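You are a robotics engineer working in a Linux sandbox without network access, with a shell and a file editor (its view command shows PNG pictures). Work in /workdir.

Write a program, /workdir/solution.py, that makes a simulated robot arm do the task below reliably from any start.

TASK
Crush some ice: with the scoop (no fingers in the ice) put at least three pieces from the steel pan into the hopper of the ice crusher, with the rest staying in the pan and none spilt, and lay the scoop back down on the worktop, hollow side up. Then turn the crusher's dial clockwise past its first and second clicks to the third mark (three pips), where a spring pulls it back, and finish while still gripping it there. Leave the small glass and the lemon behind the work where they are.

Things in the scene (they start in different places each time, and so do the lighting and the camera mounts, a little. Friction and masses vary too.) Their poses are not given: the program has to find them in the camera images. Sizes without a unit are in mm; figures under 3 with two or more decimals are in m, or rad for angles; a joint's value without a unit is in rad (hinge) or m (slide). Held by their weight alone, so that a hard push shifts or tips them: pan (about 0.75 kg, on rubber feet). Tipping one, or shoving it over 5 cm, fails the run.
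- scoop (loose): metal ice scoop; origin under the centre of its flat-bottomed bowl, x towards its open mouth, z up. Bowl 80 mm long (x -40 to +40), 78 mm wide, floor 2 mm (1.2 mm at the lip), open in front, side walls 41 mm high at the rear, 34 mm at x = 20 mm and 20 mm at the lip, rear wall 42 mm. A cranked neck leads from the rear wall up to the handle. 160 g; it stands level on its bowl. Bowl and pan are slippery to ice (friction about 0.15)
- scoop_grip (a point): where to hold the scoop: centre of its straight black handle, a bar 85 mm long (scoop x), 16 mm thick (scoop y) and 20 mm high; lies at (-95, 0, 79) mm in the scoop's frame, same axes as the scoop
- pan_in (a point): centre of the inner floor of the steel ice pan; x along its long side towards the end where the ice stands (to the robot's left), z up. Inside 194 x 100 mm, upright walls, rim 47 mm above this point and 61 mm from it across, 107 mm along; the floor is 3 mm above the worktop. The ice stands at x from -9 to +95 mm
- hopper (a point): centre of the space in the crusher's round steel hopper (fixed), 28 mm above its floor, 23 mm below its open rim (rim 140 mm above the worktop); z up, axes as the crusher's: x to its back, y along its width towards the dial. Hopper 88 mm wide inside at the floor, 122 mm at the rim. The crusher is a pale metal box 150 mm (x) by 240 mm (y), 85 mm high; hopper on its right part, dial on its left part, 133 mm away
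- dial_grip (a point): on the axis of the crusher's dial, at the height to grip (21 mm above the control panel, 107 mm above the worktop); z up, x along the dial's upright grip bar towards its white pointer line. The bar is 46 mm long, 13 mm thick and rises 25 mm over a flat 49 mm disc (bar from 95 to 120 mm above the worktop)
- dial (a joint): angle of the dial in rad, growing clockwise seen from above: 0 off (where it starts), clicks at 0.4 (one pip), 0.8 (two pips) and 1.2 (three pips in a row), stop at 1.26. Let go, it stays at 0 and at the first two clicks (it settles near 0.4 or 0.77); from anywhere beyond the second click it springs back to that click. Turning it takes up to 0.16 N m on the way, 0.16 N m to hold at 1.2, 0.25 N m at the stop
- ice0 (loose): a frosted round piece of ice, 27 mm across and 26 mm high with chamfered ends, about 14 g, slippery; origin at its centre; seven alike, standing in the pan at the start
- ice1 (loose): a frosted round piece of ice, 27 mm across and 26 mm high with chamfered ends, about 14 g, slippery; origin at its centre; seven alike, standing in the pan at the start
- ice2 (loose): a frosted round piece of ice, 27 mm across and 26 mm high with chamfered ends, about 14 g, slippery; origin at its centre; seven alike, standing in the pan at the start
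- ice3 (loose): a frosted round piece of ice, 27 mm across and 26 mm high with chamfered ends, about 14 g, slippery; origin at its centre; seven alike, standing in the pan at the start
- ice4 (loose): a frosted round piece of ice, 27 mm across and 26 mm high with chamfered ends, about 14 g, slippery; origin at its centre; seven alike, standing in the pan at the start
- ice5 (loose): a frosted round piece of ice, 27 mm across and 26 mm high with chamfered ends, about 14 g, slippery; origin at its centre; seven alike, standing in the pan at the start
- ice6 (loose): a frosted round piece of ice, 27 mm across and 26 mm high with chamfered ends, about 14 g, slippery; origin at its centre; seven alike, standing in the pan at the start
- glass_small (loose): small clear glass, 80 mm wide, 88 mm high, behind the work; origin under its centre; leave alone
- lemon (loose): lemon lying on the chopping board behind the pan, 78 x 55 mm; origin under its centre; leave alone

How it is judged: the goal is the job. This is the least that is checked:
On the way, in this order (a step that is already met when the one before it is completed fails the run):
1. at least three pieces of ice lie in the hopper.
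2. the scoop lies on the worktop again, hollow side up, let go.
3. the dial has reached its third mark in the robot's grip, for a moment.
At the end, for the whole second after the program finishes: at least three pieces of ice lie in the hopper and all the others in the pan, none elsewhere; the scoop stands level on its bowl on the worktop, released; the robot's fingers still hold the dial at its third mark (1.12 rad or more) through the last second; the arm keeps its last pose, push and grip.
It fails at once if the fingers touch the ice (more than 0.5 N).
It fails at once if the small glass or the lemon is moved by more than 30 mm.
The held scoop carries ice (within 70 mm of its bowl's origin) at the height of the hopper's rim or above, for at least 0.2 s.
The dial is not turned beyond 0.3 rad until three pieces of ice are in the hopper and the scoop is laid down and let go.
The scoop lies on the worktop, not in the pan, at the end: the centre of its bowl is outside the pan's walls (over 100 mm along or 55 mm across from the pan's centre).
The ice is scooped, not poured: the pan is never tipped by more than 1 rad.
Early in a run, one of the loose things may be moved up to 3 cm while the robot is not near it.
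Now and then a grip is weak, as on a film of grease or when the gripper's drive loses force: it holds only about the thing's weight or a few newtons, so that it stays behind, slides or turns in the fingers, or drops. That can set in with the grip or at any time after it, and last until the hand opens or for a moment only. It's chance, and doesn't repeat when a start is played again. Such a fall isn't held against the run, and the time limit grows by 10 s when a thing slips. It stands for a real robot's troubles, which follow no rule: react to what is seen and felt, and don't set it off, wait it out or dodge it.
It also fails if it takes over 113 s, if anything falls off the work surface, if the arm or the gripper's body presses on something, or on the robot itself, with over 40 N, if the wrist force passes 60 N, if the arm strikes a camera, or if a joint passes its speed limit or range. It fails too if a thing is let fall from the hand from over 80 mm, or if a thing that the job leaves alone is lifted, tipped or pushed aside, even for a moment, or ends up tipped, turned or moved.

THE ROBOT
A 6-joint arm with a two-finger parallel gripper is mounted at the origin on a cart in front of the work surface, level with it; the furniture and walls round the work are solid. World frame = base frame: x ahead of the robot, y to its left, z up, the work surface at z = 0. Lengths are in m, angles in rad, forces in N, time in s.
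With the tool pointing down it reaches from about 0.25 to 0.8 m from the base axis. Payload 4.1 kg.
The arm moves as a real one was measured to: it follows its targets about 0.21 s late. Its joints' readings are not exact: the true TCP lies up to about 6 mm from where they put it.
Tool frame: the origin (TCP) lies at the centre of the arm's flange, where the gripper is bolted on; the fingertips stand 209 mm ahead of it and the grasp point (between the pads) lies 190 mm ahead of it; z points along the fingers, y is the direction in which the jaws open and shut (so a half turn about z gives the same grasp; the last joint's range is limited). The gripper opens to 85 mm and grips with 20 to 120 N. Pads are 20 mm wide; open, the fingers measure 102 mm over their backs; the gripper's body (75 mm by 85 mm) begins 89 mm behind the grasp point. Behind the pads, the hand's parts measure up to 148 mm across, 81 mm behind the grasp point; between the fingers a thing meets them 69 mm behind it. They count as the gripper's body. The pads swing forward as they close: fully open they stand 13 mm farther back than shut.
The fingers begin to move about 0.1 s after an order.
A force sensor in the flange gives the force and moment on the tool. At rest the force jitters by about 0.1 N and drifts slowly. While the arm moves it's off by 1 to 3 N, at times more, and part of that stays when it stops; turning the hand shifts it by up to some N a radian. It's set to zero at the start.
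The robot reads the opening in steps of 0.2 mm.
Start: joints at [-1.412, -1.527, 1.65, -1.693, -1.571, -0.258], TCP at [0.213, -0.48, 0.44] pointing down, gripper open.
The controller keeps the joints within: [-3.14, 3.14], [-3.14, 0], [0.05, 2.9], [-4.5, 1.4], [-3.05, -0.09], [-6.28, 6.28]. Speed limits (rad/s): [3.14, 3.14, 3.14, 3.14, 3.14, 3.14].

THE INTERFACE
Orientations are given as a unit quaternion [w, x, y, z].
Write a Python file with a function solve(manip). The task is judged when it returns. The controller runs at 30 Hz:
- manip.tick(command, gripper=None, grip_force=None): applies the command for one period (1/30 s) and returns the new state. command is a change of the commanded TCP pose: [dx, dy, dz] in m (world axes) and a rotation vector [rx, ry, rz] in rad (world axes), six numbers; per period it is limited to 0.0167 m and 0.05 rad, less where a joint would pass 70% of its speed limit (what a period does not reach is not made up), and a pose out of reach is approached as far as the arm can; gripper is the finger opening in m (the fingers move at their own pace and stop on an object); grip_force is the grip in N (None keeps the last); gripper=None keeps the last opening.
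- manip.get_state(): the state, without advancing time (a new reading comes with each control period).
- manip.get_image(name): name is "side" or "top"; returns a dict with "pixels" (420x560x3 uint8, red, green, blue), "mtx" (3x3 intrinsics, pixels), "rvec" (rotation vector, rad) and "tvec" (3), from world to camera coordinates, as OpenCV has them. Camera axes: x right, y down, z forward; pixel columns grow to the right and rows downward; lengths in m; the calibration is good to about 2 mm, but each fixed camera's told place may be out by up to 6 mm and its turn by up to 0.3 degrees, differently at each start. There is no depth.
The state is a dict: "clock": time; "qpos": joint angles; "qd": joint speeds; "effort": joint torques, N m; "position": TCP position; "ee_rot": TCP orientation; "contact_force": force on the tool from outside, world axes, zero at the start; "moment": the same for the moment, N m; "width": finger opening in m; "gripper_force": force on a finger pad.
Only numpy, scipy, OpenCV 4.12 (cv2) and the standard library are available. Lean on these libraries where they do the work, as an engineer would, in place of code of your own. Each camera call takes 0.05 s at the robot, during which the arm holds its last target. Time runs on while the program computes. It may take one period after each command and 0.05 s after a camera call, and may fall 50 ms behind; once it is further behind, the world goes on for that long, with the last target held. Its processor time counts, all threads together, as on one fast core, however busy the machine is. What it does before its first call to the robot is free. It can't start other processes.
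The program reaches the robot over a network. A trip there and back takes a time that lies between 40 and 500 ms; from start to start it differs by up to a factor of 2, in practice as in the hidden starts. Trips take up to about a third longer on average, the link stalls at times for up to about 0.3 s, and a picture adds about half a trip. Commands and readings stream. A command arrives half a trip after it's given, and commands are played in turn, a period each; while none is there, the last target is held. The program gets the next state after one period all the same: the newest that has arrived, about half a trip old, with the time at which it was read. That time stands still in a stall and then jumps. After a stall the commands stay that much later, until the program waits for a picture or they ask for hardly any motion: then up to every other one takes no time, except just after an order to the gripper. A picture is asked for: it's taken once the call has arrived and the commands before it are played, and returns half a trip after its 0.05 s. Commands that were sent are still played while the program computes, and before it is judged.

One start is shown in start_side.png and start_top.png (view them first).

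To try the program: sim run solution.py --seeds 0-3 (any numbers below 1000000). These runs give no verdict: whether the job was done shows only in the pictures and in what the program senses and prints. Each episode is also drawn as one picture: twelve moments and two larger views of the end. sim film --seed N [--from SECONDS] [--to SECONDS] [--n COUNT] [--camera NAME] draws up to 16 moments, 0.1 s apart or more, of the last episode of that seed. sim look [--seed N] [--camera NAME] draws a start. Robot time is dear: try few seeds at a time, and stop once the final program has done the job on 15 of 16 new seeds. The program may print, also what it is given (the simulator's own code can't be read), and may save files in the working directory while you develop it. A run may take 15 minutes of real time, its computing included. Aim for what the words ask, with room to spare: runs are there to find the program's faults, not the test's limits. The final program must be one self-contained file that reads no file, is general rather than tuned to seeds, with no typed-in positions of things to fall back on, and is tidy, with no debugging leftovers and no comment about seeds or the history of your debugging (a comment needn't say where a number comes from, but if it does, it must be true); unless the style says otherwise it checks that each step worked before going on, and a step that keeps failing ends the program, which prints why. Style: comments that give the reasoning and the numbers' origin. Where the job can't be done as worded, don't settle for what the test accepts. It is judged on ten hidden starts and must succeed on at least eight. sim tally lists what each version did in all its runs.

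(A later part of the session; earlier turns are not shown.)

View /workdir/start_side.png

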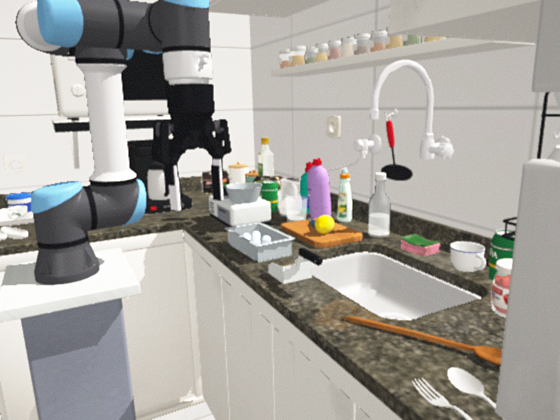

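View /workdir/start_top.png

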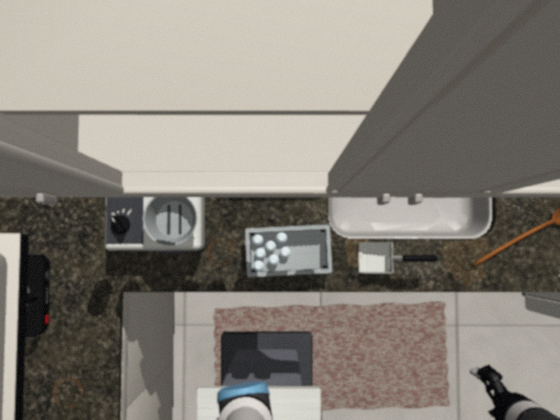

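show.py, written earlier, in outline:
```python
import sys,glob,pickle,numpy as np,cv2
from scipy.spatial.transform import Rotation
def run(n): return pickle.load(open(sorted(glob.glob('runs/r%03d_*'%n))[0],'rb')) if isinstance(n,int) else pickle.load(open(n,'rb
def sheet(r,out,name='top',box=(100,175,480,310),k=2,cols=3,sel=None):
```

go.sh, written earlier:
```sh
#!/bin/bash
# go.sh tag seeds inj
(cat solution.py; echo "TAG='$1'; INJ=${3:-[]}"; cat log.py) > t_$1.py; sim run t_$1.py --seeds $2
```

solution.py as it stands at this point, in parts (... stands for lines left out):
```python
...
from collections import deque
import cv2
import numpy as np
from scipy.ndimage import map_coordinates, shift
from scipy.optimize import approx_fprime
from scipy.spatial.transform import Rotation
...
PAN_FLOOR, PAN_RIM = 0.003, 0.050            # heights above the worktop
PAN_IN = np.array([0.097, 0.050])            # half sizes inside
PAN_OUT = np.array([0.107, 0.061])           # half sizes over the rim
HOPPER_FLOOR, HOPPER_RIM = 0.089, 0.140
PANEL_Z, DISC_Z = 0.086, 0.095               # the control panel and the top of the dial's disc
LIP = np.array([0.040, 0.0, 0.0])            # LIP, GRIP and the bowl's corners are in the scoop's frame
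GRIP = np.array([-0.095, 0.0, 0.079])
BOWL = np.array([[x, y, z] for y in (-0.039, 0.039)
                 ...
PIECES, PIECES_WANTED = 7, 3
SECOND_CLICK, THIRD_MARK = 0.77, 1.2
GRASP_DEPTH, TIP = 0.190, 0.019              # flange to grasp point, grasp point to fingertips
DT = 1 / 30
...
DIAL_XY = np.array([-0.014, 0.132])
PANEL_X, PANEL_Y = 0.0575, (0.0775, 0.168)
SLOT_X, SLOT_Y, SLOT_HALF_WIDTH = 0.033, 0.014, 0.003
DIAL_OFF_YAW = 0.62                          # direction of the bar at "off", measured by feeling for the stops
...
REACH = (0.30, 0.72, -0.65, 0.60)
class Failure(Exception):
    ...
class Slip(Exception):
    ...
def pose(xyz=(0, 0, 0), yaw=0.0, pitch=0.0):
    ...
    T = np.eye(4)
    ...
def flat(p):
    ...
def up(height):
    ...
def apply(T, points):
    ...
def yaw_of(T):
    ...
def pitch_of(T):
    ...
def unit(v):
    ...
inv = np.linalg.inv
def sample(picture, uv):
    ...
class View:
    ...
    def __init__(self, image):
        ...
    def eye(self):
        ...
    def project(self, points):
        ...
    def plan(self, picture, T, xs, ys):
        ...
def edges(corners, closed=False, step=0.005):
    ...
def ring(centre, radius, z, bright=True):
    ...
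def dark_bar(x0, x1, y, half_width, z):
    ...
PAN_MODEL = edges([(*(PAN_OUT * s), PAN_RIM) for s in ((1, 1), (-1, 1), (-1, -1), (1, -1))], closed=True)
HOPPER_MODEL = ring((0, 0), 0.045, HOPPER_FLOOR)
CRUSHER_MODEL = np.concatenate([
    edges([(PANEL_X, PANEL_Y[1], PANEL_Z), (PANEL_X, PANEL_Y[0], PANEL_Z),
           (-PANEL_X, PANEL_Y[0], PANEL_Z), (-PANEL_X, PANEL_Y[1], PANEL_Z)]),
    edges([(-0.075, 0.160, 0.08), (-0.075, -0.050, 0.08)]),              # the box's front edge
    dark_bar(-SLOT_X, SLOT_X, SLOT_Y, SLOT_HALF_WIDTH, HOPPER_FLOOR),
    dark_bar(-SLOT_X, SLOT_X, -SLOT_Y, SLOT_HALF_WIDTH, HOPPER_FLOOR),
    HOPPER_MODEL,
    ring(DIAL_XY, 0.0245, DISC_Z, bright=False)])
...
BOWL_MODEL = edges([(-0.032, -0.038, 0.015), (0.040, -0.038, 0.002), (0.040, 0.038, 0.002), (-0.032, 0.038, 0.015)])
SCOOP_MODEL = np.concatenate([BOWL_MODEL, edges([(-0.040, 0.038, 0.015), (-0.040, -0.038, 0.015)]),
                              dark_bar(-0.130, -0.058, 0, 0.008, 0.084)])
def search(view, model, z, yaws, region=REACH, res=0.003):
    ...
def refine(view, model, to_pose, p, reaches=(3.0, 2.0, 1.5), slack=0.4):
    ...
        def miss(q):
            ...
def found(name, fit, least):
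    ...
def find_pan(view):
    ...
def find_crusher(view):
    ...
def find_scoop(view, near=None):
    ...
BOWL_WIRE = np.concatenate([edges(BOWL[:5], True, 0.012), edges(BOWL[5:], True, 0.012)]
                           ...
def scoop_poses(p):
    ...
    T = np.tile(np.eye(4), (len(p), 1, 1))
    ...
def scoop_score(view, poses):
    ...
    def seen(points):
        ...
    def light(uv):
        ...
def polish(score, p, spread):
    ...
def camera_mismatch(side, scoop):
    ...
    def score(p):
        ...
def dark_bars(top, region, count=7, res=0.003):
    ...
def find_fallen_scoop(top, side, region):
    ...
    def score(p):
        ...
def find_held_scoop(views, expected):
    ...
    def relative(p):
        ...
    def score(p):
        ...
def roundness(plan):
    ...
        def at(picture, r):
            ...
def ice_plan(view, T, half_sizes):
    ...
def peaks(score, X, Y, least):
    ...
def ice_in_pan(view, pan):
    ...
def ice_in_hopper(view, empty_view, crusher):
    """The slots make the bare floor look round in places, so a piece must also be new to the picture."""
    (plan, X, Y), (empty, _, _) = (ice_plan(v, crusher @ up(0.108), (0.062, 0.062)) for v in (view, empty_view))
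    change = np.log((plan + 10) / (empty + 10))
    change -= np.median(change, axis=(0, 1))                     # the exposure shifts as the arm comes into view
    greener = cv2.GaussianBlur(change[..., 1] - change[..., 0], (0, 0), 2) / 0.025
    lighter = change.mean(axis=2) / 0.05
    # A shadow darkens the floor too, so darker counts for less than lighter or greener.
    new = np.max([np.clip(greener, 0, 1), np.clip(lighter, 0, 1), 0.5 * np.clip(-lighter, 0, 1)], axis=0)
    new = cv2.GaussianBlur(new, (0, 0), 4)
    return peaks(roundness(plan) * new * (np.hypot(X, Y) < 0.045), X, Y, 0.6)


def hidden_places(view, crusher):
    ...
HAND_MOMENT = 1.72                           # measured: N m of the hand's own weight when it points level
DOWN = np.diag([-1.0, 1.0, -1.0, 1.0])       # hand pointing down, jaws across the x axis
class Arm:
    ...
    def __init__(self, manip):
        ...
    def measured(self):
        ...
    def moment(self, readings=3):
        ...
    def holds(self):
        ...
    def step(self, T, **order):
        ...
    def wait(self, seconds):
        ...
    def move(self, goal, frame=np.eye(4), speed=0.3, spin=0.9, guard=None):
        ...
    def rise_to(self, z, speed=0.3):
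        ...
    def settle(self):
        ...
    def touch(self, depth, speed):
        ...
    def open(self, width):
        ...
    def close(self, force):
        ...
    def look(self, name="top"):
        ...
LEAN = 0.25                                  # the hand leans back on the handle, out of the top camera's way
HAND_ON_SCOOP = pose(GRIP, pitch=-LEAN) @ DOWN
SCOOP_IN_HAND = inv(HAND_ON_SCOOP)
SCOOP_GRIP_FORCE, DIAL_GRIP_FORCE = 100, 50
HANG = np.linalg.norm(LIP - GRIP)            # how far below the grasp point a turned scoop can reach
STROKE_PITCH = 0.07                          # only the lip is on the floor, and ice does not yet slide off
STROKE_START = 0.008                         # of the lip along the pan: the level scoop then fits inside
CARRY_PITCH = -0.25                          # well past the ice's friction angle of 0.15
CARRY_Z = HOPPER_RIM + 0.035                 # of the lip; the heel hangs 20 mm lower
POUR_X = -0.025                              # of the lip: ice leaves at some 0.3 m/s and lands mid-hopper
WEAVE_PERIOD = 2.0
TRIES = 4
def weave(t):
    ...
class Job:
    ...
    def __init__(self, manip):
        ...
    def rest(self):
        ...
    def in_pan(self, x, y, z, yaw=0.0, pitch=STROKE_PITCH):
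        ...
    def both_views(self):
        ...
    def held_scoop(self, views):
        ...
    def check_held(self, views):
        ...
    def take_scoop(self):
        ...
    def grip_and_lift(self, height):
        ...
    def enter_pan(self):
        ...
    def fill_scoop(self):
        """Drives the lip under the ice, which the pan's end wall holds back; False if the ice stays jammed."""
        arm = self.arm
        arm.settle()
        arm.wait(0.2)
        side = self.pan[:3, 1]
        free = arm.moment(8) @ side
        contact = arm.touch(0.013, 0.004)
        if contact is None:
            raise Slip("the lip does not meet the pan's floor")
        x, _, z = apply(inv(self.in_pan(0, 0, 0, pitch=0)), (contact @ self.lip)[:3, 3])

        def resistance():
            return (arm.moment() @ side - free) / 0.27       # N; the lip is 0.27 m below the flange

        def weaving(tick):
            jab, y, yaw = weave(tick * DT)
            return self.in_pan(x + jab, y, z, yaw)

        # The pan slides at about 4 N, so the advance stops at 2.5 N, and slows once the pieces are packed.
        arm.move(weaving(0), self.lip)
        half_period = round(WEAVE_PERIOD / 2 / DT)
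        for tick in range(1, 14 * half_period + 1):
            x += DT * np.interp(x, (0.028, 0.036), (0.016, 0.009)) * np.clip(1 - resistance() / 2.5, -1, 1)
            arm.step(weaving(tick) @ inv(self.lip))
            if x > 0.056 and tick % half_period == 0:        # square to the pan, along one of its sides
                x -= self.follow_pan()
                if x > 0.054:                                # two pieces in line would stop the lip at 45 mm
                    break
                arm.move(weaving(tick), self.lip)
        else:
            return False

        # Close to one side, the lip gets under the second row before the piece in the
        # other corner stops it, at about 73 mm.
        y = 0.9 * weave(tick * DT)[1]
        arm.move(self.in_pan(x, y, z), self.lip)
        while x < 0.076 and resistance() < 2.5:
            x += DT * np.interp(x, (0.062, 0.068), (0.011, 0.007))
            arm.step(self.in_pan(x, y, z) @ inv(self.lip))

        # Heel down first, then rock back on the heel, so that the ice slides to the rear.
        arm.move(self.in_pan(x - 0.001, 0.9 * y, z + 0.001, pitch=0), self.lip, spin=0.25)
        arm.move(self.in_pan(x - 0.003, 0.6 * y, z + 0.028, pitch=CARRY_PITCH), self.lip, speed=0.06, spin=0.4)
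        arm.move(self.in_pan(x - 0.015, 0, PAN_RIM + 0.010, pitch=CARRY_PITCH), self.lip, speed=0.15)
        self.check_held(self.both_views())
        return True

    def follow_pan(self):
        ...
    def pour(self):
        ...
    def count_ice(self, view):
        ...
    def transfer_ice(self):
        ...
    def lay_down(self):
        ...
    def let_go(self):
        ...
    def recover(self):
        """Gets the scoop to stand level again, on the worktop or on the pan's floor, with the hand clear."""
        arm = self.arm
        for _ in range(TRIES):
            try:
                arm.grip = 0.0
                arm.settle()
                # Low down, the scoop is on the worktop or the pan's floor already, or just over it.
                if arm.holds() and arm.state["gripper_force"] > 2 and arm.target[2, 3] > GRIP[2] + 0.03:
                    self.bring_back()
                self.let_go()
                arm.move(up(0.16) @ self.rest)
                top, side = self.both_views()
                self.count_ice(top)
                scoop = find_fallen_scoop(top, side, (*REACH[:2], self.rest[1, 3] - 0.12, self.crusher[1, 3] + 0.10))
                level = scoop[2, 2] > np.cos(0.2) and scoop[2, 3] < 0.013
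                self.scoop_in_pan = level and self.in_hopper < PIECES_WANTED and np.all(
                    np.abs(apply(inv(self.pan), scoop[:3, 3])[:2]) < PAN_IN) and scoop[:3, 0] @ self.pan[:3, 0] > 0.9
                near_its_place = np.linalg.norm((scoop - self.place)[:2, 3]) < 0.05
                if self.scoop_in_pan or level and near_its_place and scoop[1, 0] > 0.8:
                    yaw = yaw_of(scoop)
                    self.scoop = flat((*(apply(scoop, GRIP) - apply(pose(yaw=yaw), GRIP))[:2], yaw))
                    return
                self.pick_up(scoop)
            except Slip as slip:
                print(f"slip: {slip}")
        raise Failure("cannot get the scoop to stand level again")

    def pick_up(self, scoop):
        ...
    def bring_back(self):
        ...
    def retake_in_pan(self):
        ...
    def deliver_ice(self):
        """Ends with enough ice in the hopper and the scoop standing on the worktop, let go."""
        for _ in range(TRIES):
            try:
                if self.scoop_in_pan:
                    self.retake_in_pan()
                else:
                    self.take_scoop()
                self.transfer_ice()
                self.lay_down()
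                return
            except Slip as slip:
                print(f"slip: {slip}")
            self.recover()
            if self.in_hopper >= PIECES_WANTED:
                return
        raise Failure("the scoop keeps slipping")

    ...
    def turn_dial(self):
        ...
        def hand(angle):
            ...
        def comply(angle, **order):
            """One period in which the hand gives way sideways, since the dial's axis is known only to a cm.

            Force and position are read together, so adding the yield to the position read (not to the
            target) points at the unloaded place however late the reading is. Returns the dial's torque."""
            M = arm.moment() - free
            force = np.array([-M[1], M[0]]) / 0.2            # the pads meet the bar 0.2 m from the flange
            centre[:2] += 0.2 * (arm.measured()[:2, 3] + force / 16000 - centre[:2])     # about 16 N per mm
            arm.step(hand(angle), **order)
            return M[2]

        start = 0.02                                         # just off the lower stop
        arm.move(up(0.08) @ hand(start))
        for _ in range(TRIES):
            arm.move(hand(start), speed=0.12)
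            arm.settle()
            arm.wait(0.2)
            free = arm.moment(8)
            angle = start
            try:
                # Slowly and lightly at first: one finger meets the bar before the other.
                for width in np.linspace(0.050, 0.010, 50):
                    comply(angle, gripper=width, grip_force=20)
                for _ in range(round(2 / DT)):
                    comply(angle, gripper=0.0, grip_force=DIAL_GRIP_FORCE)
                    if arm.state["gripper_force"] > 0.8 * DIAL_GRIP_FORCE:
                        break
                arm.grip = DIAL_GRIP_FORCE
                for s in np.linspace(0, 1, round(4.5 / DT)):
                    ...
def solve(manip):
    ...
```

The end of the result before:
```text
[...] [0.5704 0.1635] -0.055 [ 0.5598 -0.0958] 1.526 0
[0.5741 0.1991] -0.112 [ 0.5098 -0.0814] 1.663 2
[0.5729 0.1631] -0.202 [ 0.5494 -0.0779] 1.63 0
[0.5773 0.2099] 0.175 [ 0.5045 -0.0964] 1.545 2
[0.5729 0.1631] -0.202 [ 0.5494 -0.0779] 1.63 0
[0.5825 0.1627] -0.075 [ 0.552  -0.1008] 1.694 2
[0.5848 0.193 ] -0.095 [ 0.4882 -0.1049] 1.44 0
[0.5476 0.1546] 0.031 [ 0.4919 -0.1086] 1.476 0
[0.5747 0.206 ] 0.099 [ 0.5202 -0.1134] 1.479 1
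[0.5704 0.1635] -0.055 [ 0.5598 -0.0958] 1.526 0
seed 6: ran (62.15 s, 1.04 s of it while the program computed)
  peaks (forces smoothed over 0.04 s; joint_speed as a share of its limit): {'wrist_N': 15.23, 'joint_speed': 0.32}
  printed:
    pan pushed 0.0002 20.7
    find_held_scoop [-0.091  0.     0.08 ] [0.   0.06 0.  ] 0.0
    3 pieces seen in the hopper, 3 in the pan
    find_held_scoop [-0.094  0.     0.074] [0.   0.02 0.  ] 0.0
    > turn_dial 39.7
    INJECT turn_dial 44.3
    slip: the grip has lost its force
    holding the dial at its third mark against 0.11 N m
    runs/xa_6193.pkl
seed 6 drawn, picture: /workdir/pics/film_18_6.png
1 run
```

```bash
cd /workdir; python3 -c "
from show import *
r=run('runs/xa_6193.pkl');sheet(r,'/tmp/a.png',box=(140,180,440,290),k=2.3,cols=3);plot(r,'/tmp/b.png',9,63)"
```

View /tmp/a.png

View /tmp/b.png

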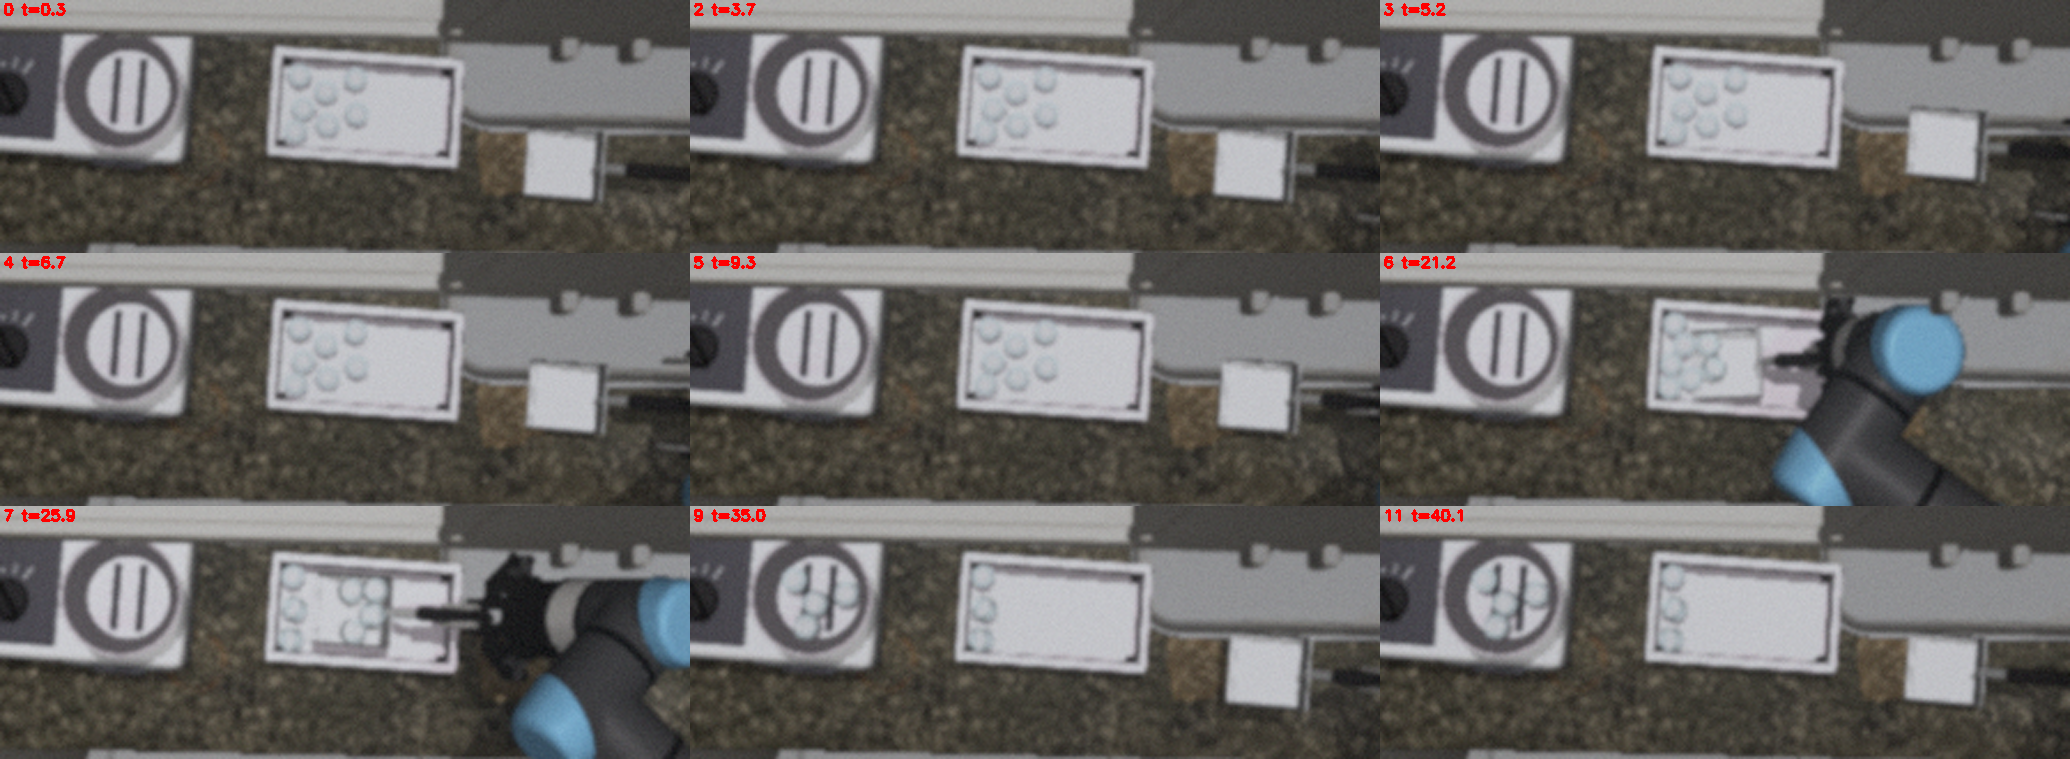

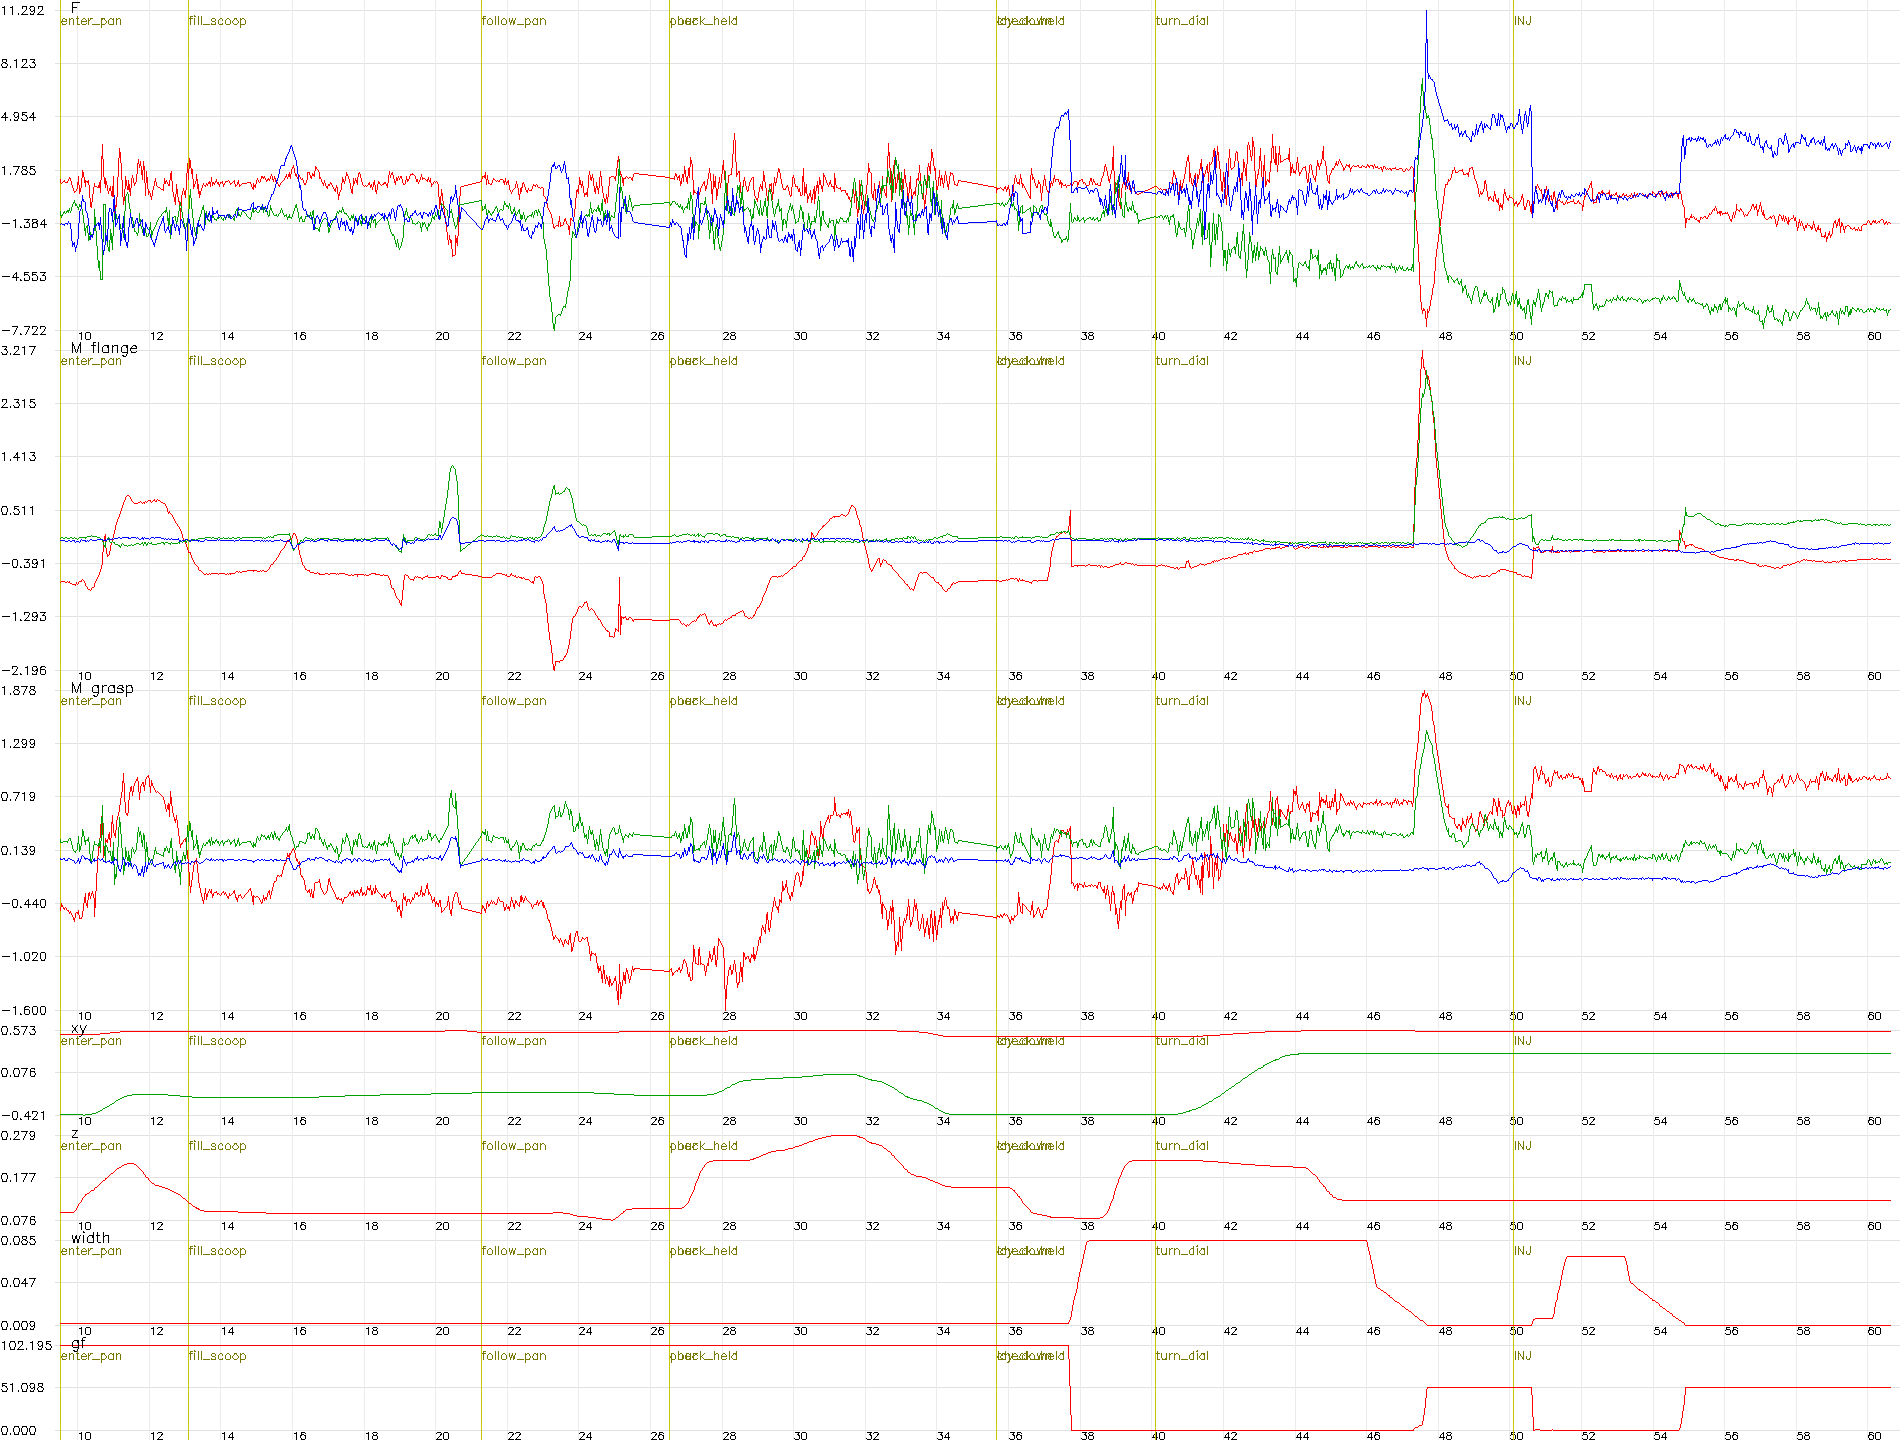

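```bash
cd /workdir; python3 - <<'E'
s=open('solution.py').read()
a=s.index("                for s in np.linspace(0, 1, round(4.5");b=s.index("                return\n            except Slip as slip:\n                print(f\"slip: {slip}\")\n            # Let go")
s=s[:a]+'''                torques = []
                for s in np.minimum(np.arange(0, 5.7, DT) / 4.5, 1):     # 4.5 s of turning, then holding
                    angle = start + (THIRD_MARK + 0.01 - start) * s * s * (3 - 2 * s)    # the pads yield 0.01
                    torque = comply(angle)
                    if angle > 1.0:
                        torques.append(torque)
                # The torque's zero wanders as the hand turns, so the check is on its rise into the third
                # click (measured: about 0.1 N m). Pads that lie flat on the bar are under 13 mm apart.
                rise = np.mean(torques[-8:]) - min(torques)
                if rise < 0.04 or arm.state["width"] > 0.013:
                    raise Slip("the dial has not come round with the hand")
                print(f"holding the dial at its third mark; the torque rose by {rise:.2f} N m into it")
'''+s[b:]
s=s.replace("while x < 0.076 and","while x < 0.075 and")
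open('solution.py','w').write(s)
E
cat > th.py <<'E'
from show import *; import solution as S; from solution import *; import glob
def pk(score,X,Y,least):
    o=[]
    while score.max()>.3 and len(o)<8:
        k=np.unravel_index(score.argmax(),score.shape);o.append(round(float(score[k]),2));score=np.where(np.hypot(X-X[k],Y-Y[k])<.0235,0,score)
    return o
S.peaks=pk
for f in sorted(glob.glob('runs/*')):
    r=run(f);t=[i for i in r['ims'] if i['name']=='top' and i['state']['position'][1]<-.3];v0=View(t[0]);cr=find_crusher(v0);v=View(t[-1])
    print(f,'empty',S.ice_in_hopper(View(t[2]),v0,cr),'end',S.ice_in_hopper(v,v0,cr),'pan',S.ice_in_pan(v,find_pan(v)))
E
python3 th.py
./go.sh xc 0 "[('pour',7.6,0.4,.0162,0)]"; ./go.sh d 8 "[('enter_pan',1.3,0.4,.0162,0)]"
```

```text
runs/a_6193.pkl empty [] end [] pan [0.98, 0.97, 0.91, 0.82, 0.8, 0.78, 0.73, 0.47]
runs/b_5348.pkl empty [] end [1.0, 1.0, 0.99, 0.99] pan [1.0, 1.0, 0.99, 0.49, 0.48, 0.48, 0.46, 0.42]
runs/r000_4060.pkl empty [] end [] pan [1.0, 1.0, 1.0, 1.0, 1.0, 1.0, 1.0, 0.55]
runs/r001_1195.pkl empty [] end [] pan [1.0, 1.0, 1.0, 1.0, 1.0, 1.0, 1.0, 0.5]
runs/r002_8539.pkl empty [] end [1.0, 1.0, 1.0] pan [1.0, 1.0, 1.0, 1.0, 0.57, 0.41, 0.35, 0.34]
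runs/r003_3718.pkl empty [] end [0.99, 0.99, 0.99] pan [1.0, 0.98, 0.95, 0.94, 0.68, 0.62, 0.59, 0.58]
runs/r004_2491.pkl empty [] end [0.99, 0.99, 0.98, 0.84] pan [0.95, 0.94, 0.84, 0.48, 0.48, 0.41, 0.41, 0.33]
runs/r005_1512.pkl empty [] end [1.0, 1.0, 1.0, 1.0] pan [1.0, 1.0, 1.0, 0.53, 0.45, 0.43, 0.39, 0.34]
runs/r006_4174.pkl empty [] end [1.0, 1.0, 1.0, 1.0] pan [1.0, 1.0, 1.0, 0.47, 0.46, 0.45, 0.44, 0.39]
runs/xa_6193.pkl empty [] end [0.94, 0.9, 0.69, 0.58] pan [0.98, 0.93, 0.86, 0.52, 0.38, 0.37, 0.37]
seed 0: ran (53.0 s, 1.85 s of it while the program computed)
  peaks (forces smoothed over 0.04 s; joint_speed as a share of its limit): {'wrist_N': 10.57, 'joint_speed': 0.35}
  printed:
    pan pushed 0.0003 20.1
    find_held_scoop [-0.095  0.     0.079] [0.   0.01 0.  ] 0.0
    INJECT pour 29.6
    slip: the grip has lost its force
    > recover 33.8
    > bring_back 33.8
    slip: the grip has lost its force
    4 pieces seen in the hopper, 3 in the pan
    find_fallen_scoop [ 0.487 -0.429  0.081] [1.53 0.02 0.02] 
    > turn_dial 36.7
    holding the dial at its third mark; the torque rose by 0.11 N m into it
    runs/xc_2658.pkl
seed 0 drawn, picture: /workdir/pics/film_19_0.png
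1 run
seed 8: ran (60.32 s, 2.15 s of it while the program computed)
  peaks (forces smoothed over 0.04 s; joint_speed as a share of its limit): {'wrist_N': 12.66, 'joint_speed': 0.31}
  printed:
    INJECT enter_pan 7.1
    slip: the grip has lost its force
    > recover 9.4
    0 pieces seen in the hopper, 5 in the pan
    find_fallen_scoop [ 0.517 -0.217  0.08 ] [ 1.22  0.04 -0.08] 
    > retake_in_pan 13.0
    pan pushed 0.001 26.9
    find_held_scoop [-0.095  0.     0.08 ] [ 0.   -0.01  0.  ] 0.0
    3 pieces seen in the hopper, 3 in the pan
    find_held_scoop [-0.099  0.     0.077] [0.   0.01 0.  ] 0.0
    > turn_dial 45.3
    holding the dial at its third mark; the torque rose by 0.14 N m into it
    runs/d_3139.pkl
seed 8 drawn, picture: /workdir/pics/film_20_8.png
1 run
```

```bash
cd /workdir; python3 -c "
from show import *
sheet(run('runs/xc_2658.pkl'),'/tmp/a.png',box=(140,180,490,300),k=2,cols=3);sheet(run('runs/d_3139.pkl'),'/tmp/b.png',box=(140,180,490,300),k=2,cols=3)
cv2.imwrite('/tmp/a.png',np.vstack([cv2.imread('/tmp/a.png'),cv2.imread('/tmp/b.png')]));plot(run('runs/d_3139.pkl'),'/tmp/b.png',6,34)"
```

View /tmp/a.png

View /tmp/b.png

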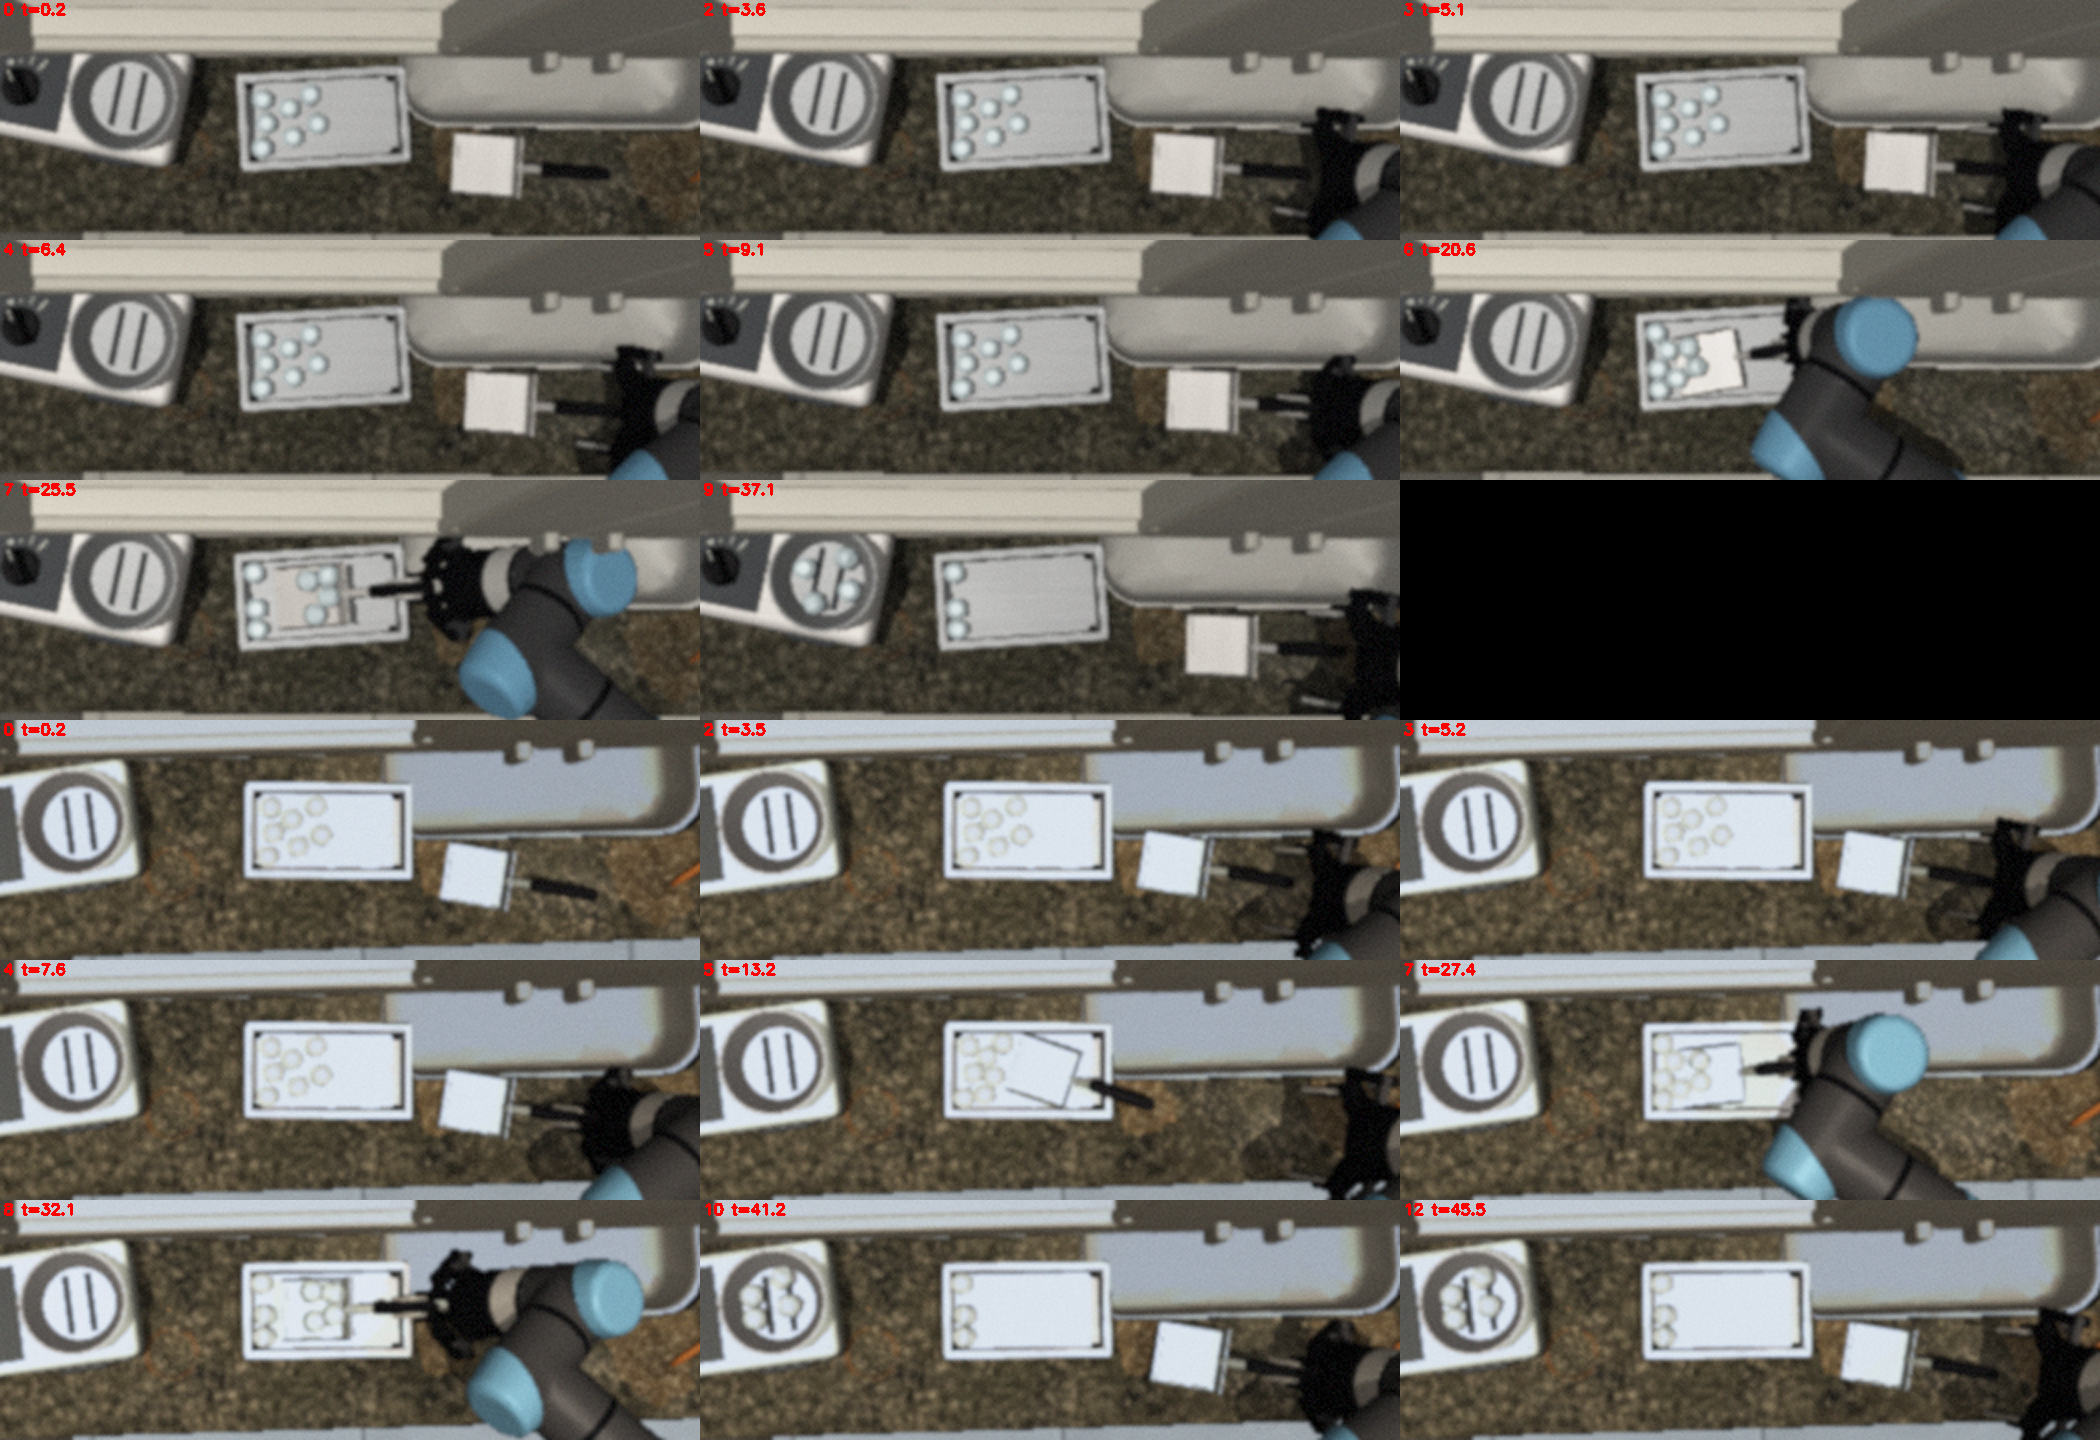

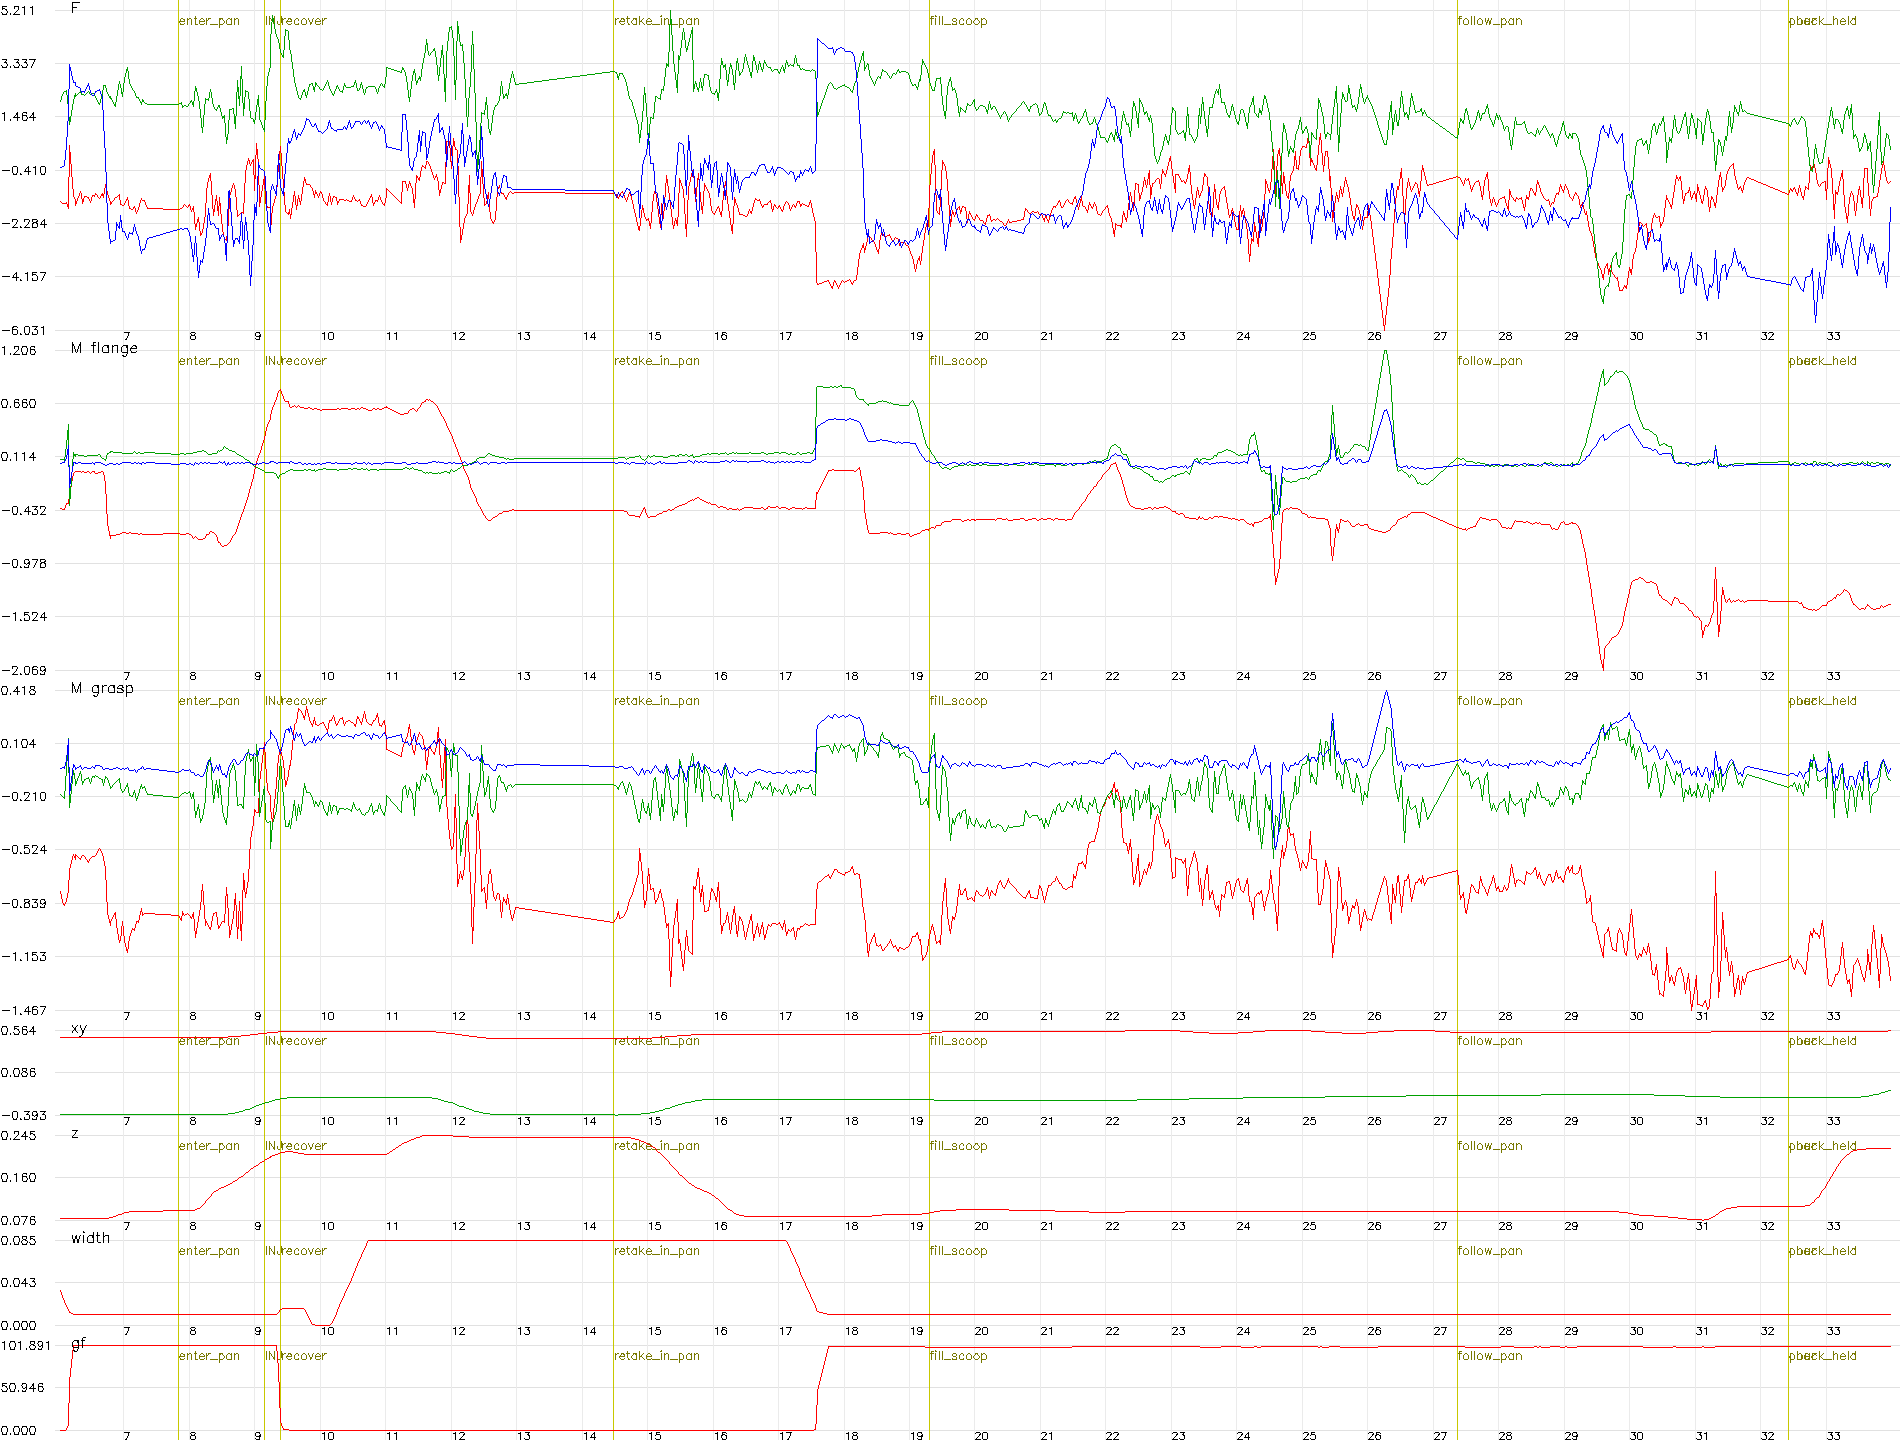

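```bash
cd /workdir; python3 th.py | grep -E 'd_3|xc'; sed -i 's/(np.hypot(X, Y) < 0.045), X, Y, 0.6)/(np.hypot(X, Y) < 0.045), X, Y, 0.45)/' solution.py; sed -i 's/(0,-.003,0)/(0,-.009,0)/' log.py
./go.sh xe 9 "[('pour',6.3,0.4,.0162,0)]"; ./go.sh f 10 "[('pour',8.2,0.13,.0156,1)]"
```

```text
runs/d_3139.pkl empty [] end [0.78, 0.72, 0.68, 0.56] pan [0.98, 0.98, 0.95, 0.47, 0.43, 0.4, 0.39, 0.38]
runs/xc_2658.pkl empty [] end [1.0, 1.0, 1.0, 0.99] pan [1.0, 1.0, 1.0, 0.58, 0.44, 0.43, 0.42, 0.36]
seed 9: ran (72.11 s, 2.7 s of it while the program computed)
  peaks (forces smoothed over 0.04 s; joint_speed as a share of its limit): {'wrist_N': 13.33, 'joint_speed': 0.3}
  printed:
    pan pushed 0.004 20.6
    find_held_scoop [-0.092  0.     0.08 ] [0.  0.1 0. ] 0.0
    INJECT pour 29.6
    slip: the grip has lost its force
    > recover 33.8
    4 pieces seen in the hopper, 6 in the pan
    find_fallen_scoop [ 0.563 -0.193  0.079] [ 1.6   0.03 -0.06] 
    > pick_up 37.2
    > bring_back 44.7
    find_held_scoop [-0.098  0.     0.078] [ 0.   -0.02  0.  ] 0.0
    4 pieces seen in the hopper, 4 in the pan
    find_fallen_scoop [ 0.476 -0.378  0.078] [ 1.49 -0.02  0.03] 
    > turn_dial 55.7
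    holding the dial at its third mark; the torque rose by 0.08 N m into it
    runs/xe_2695.pkl
seed 9 drawn, picture: /workdir/pics/film_21_9.png
1 run
seed 10: ran (53.46 s, 1.12 s of it while the program computed)
  peaks (forces smoothed over 0.04 s; joint_speed as a share of its limit): {'wrist_N': 10.56, 'joint_speed': 0.33}
  printed:
    pan pushed 0.0072 18.1
    pan pushed 0.0001 19.9
    find_held_scoop [-0.094  0.     0.08 ] [ 0.   -0.01  0.  ] 0.0
    INJECT pour 30.5
    4 pieces seen in the hopper, 3 in the pan
    find_held_scoop [-0.096  0.     0.078] [0.   0.08 0.  ] 0.0
    > turn_dial 38.7
    holding the dial at its third mark; the torque rose by 0.11 N m into it
    runs/f_4111.pkl
seed 10 drawn, picture: /workdir/pics/film_22_10.png
1 run
```

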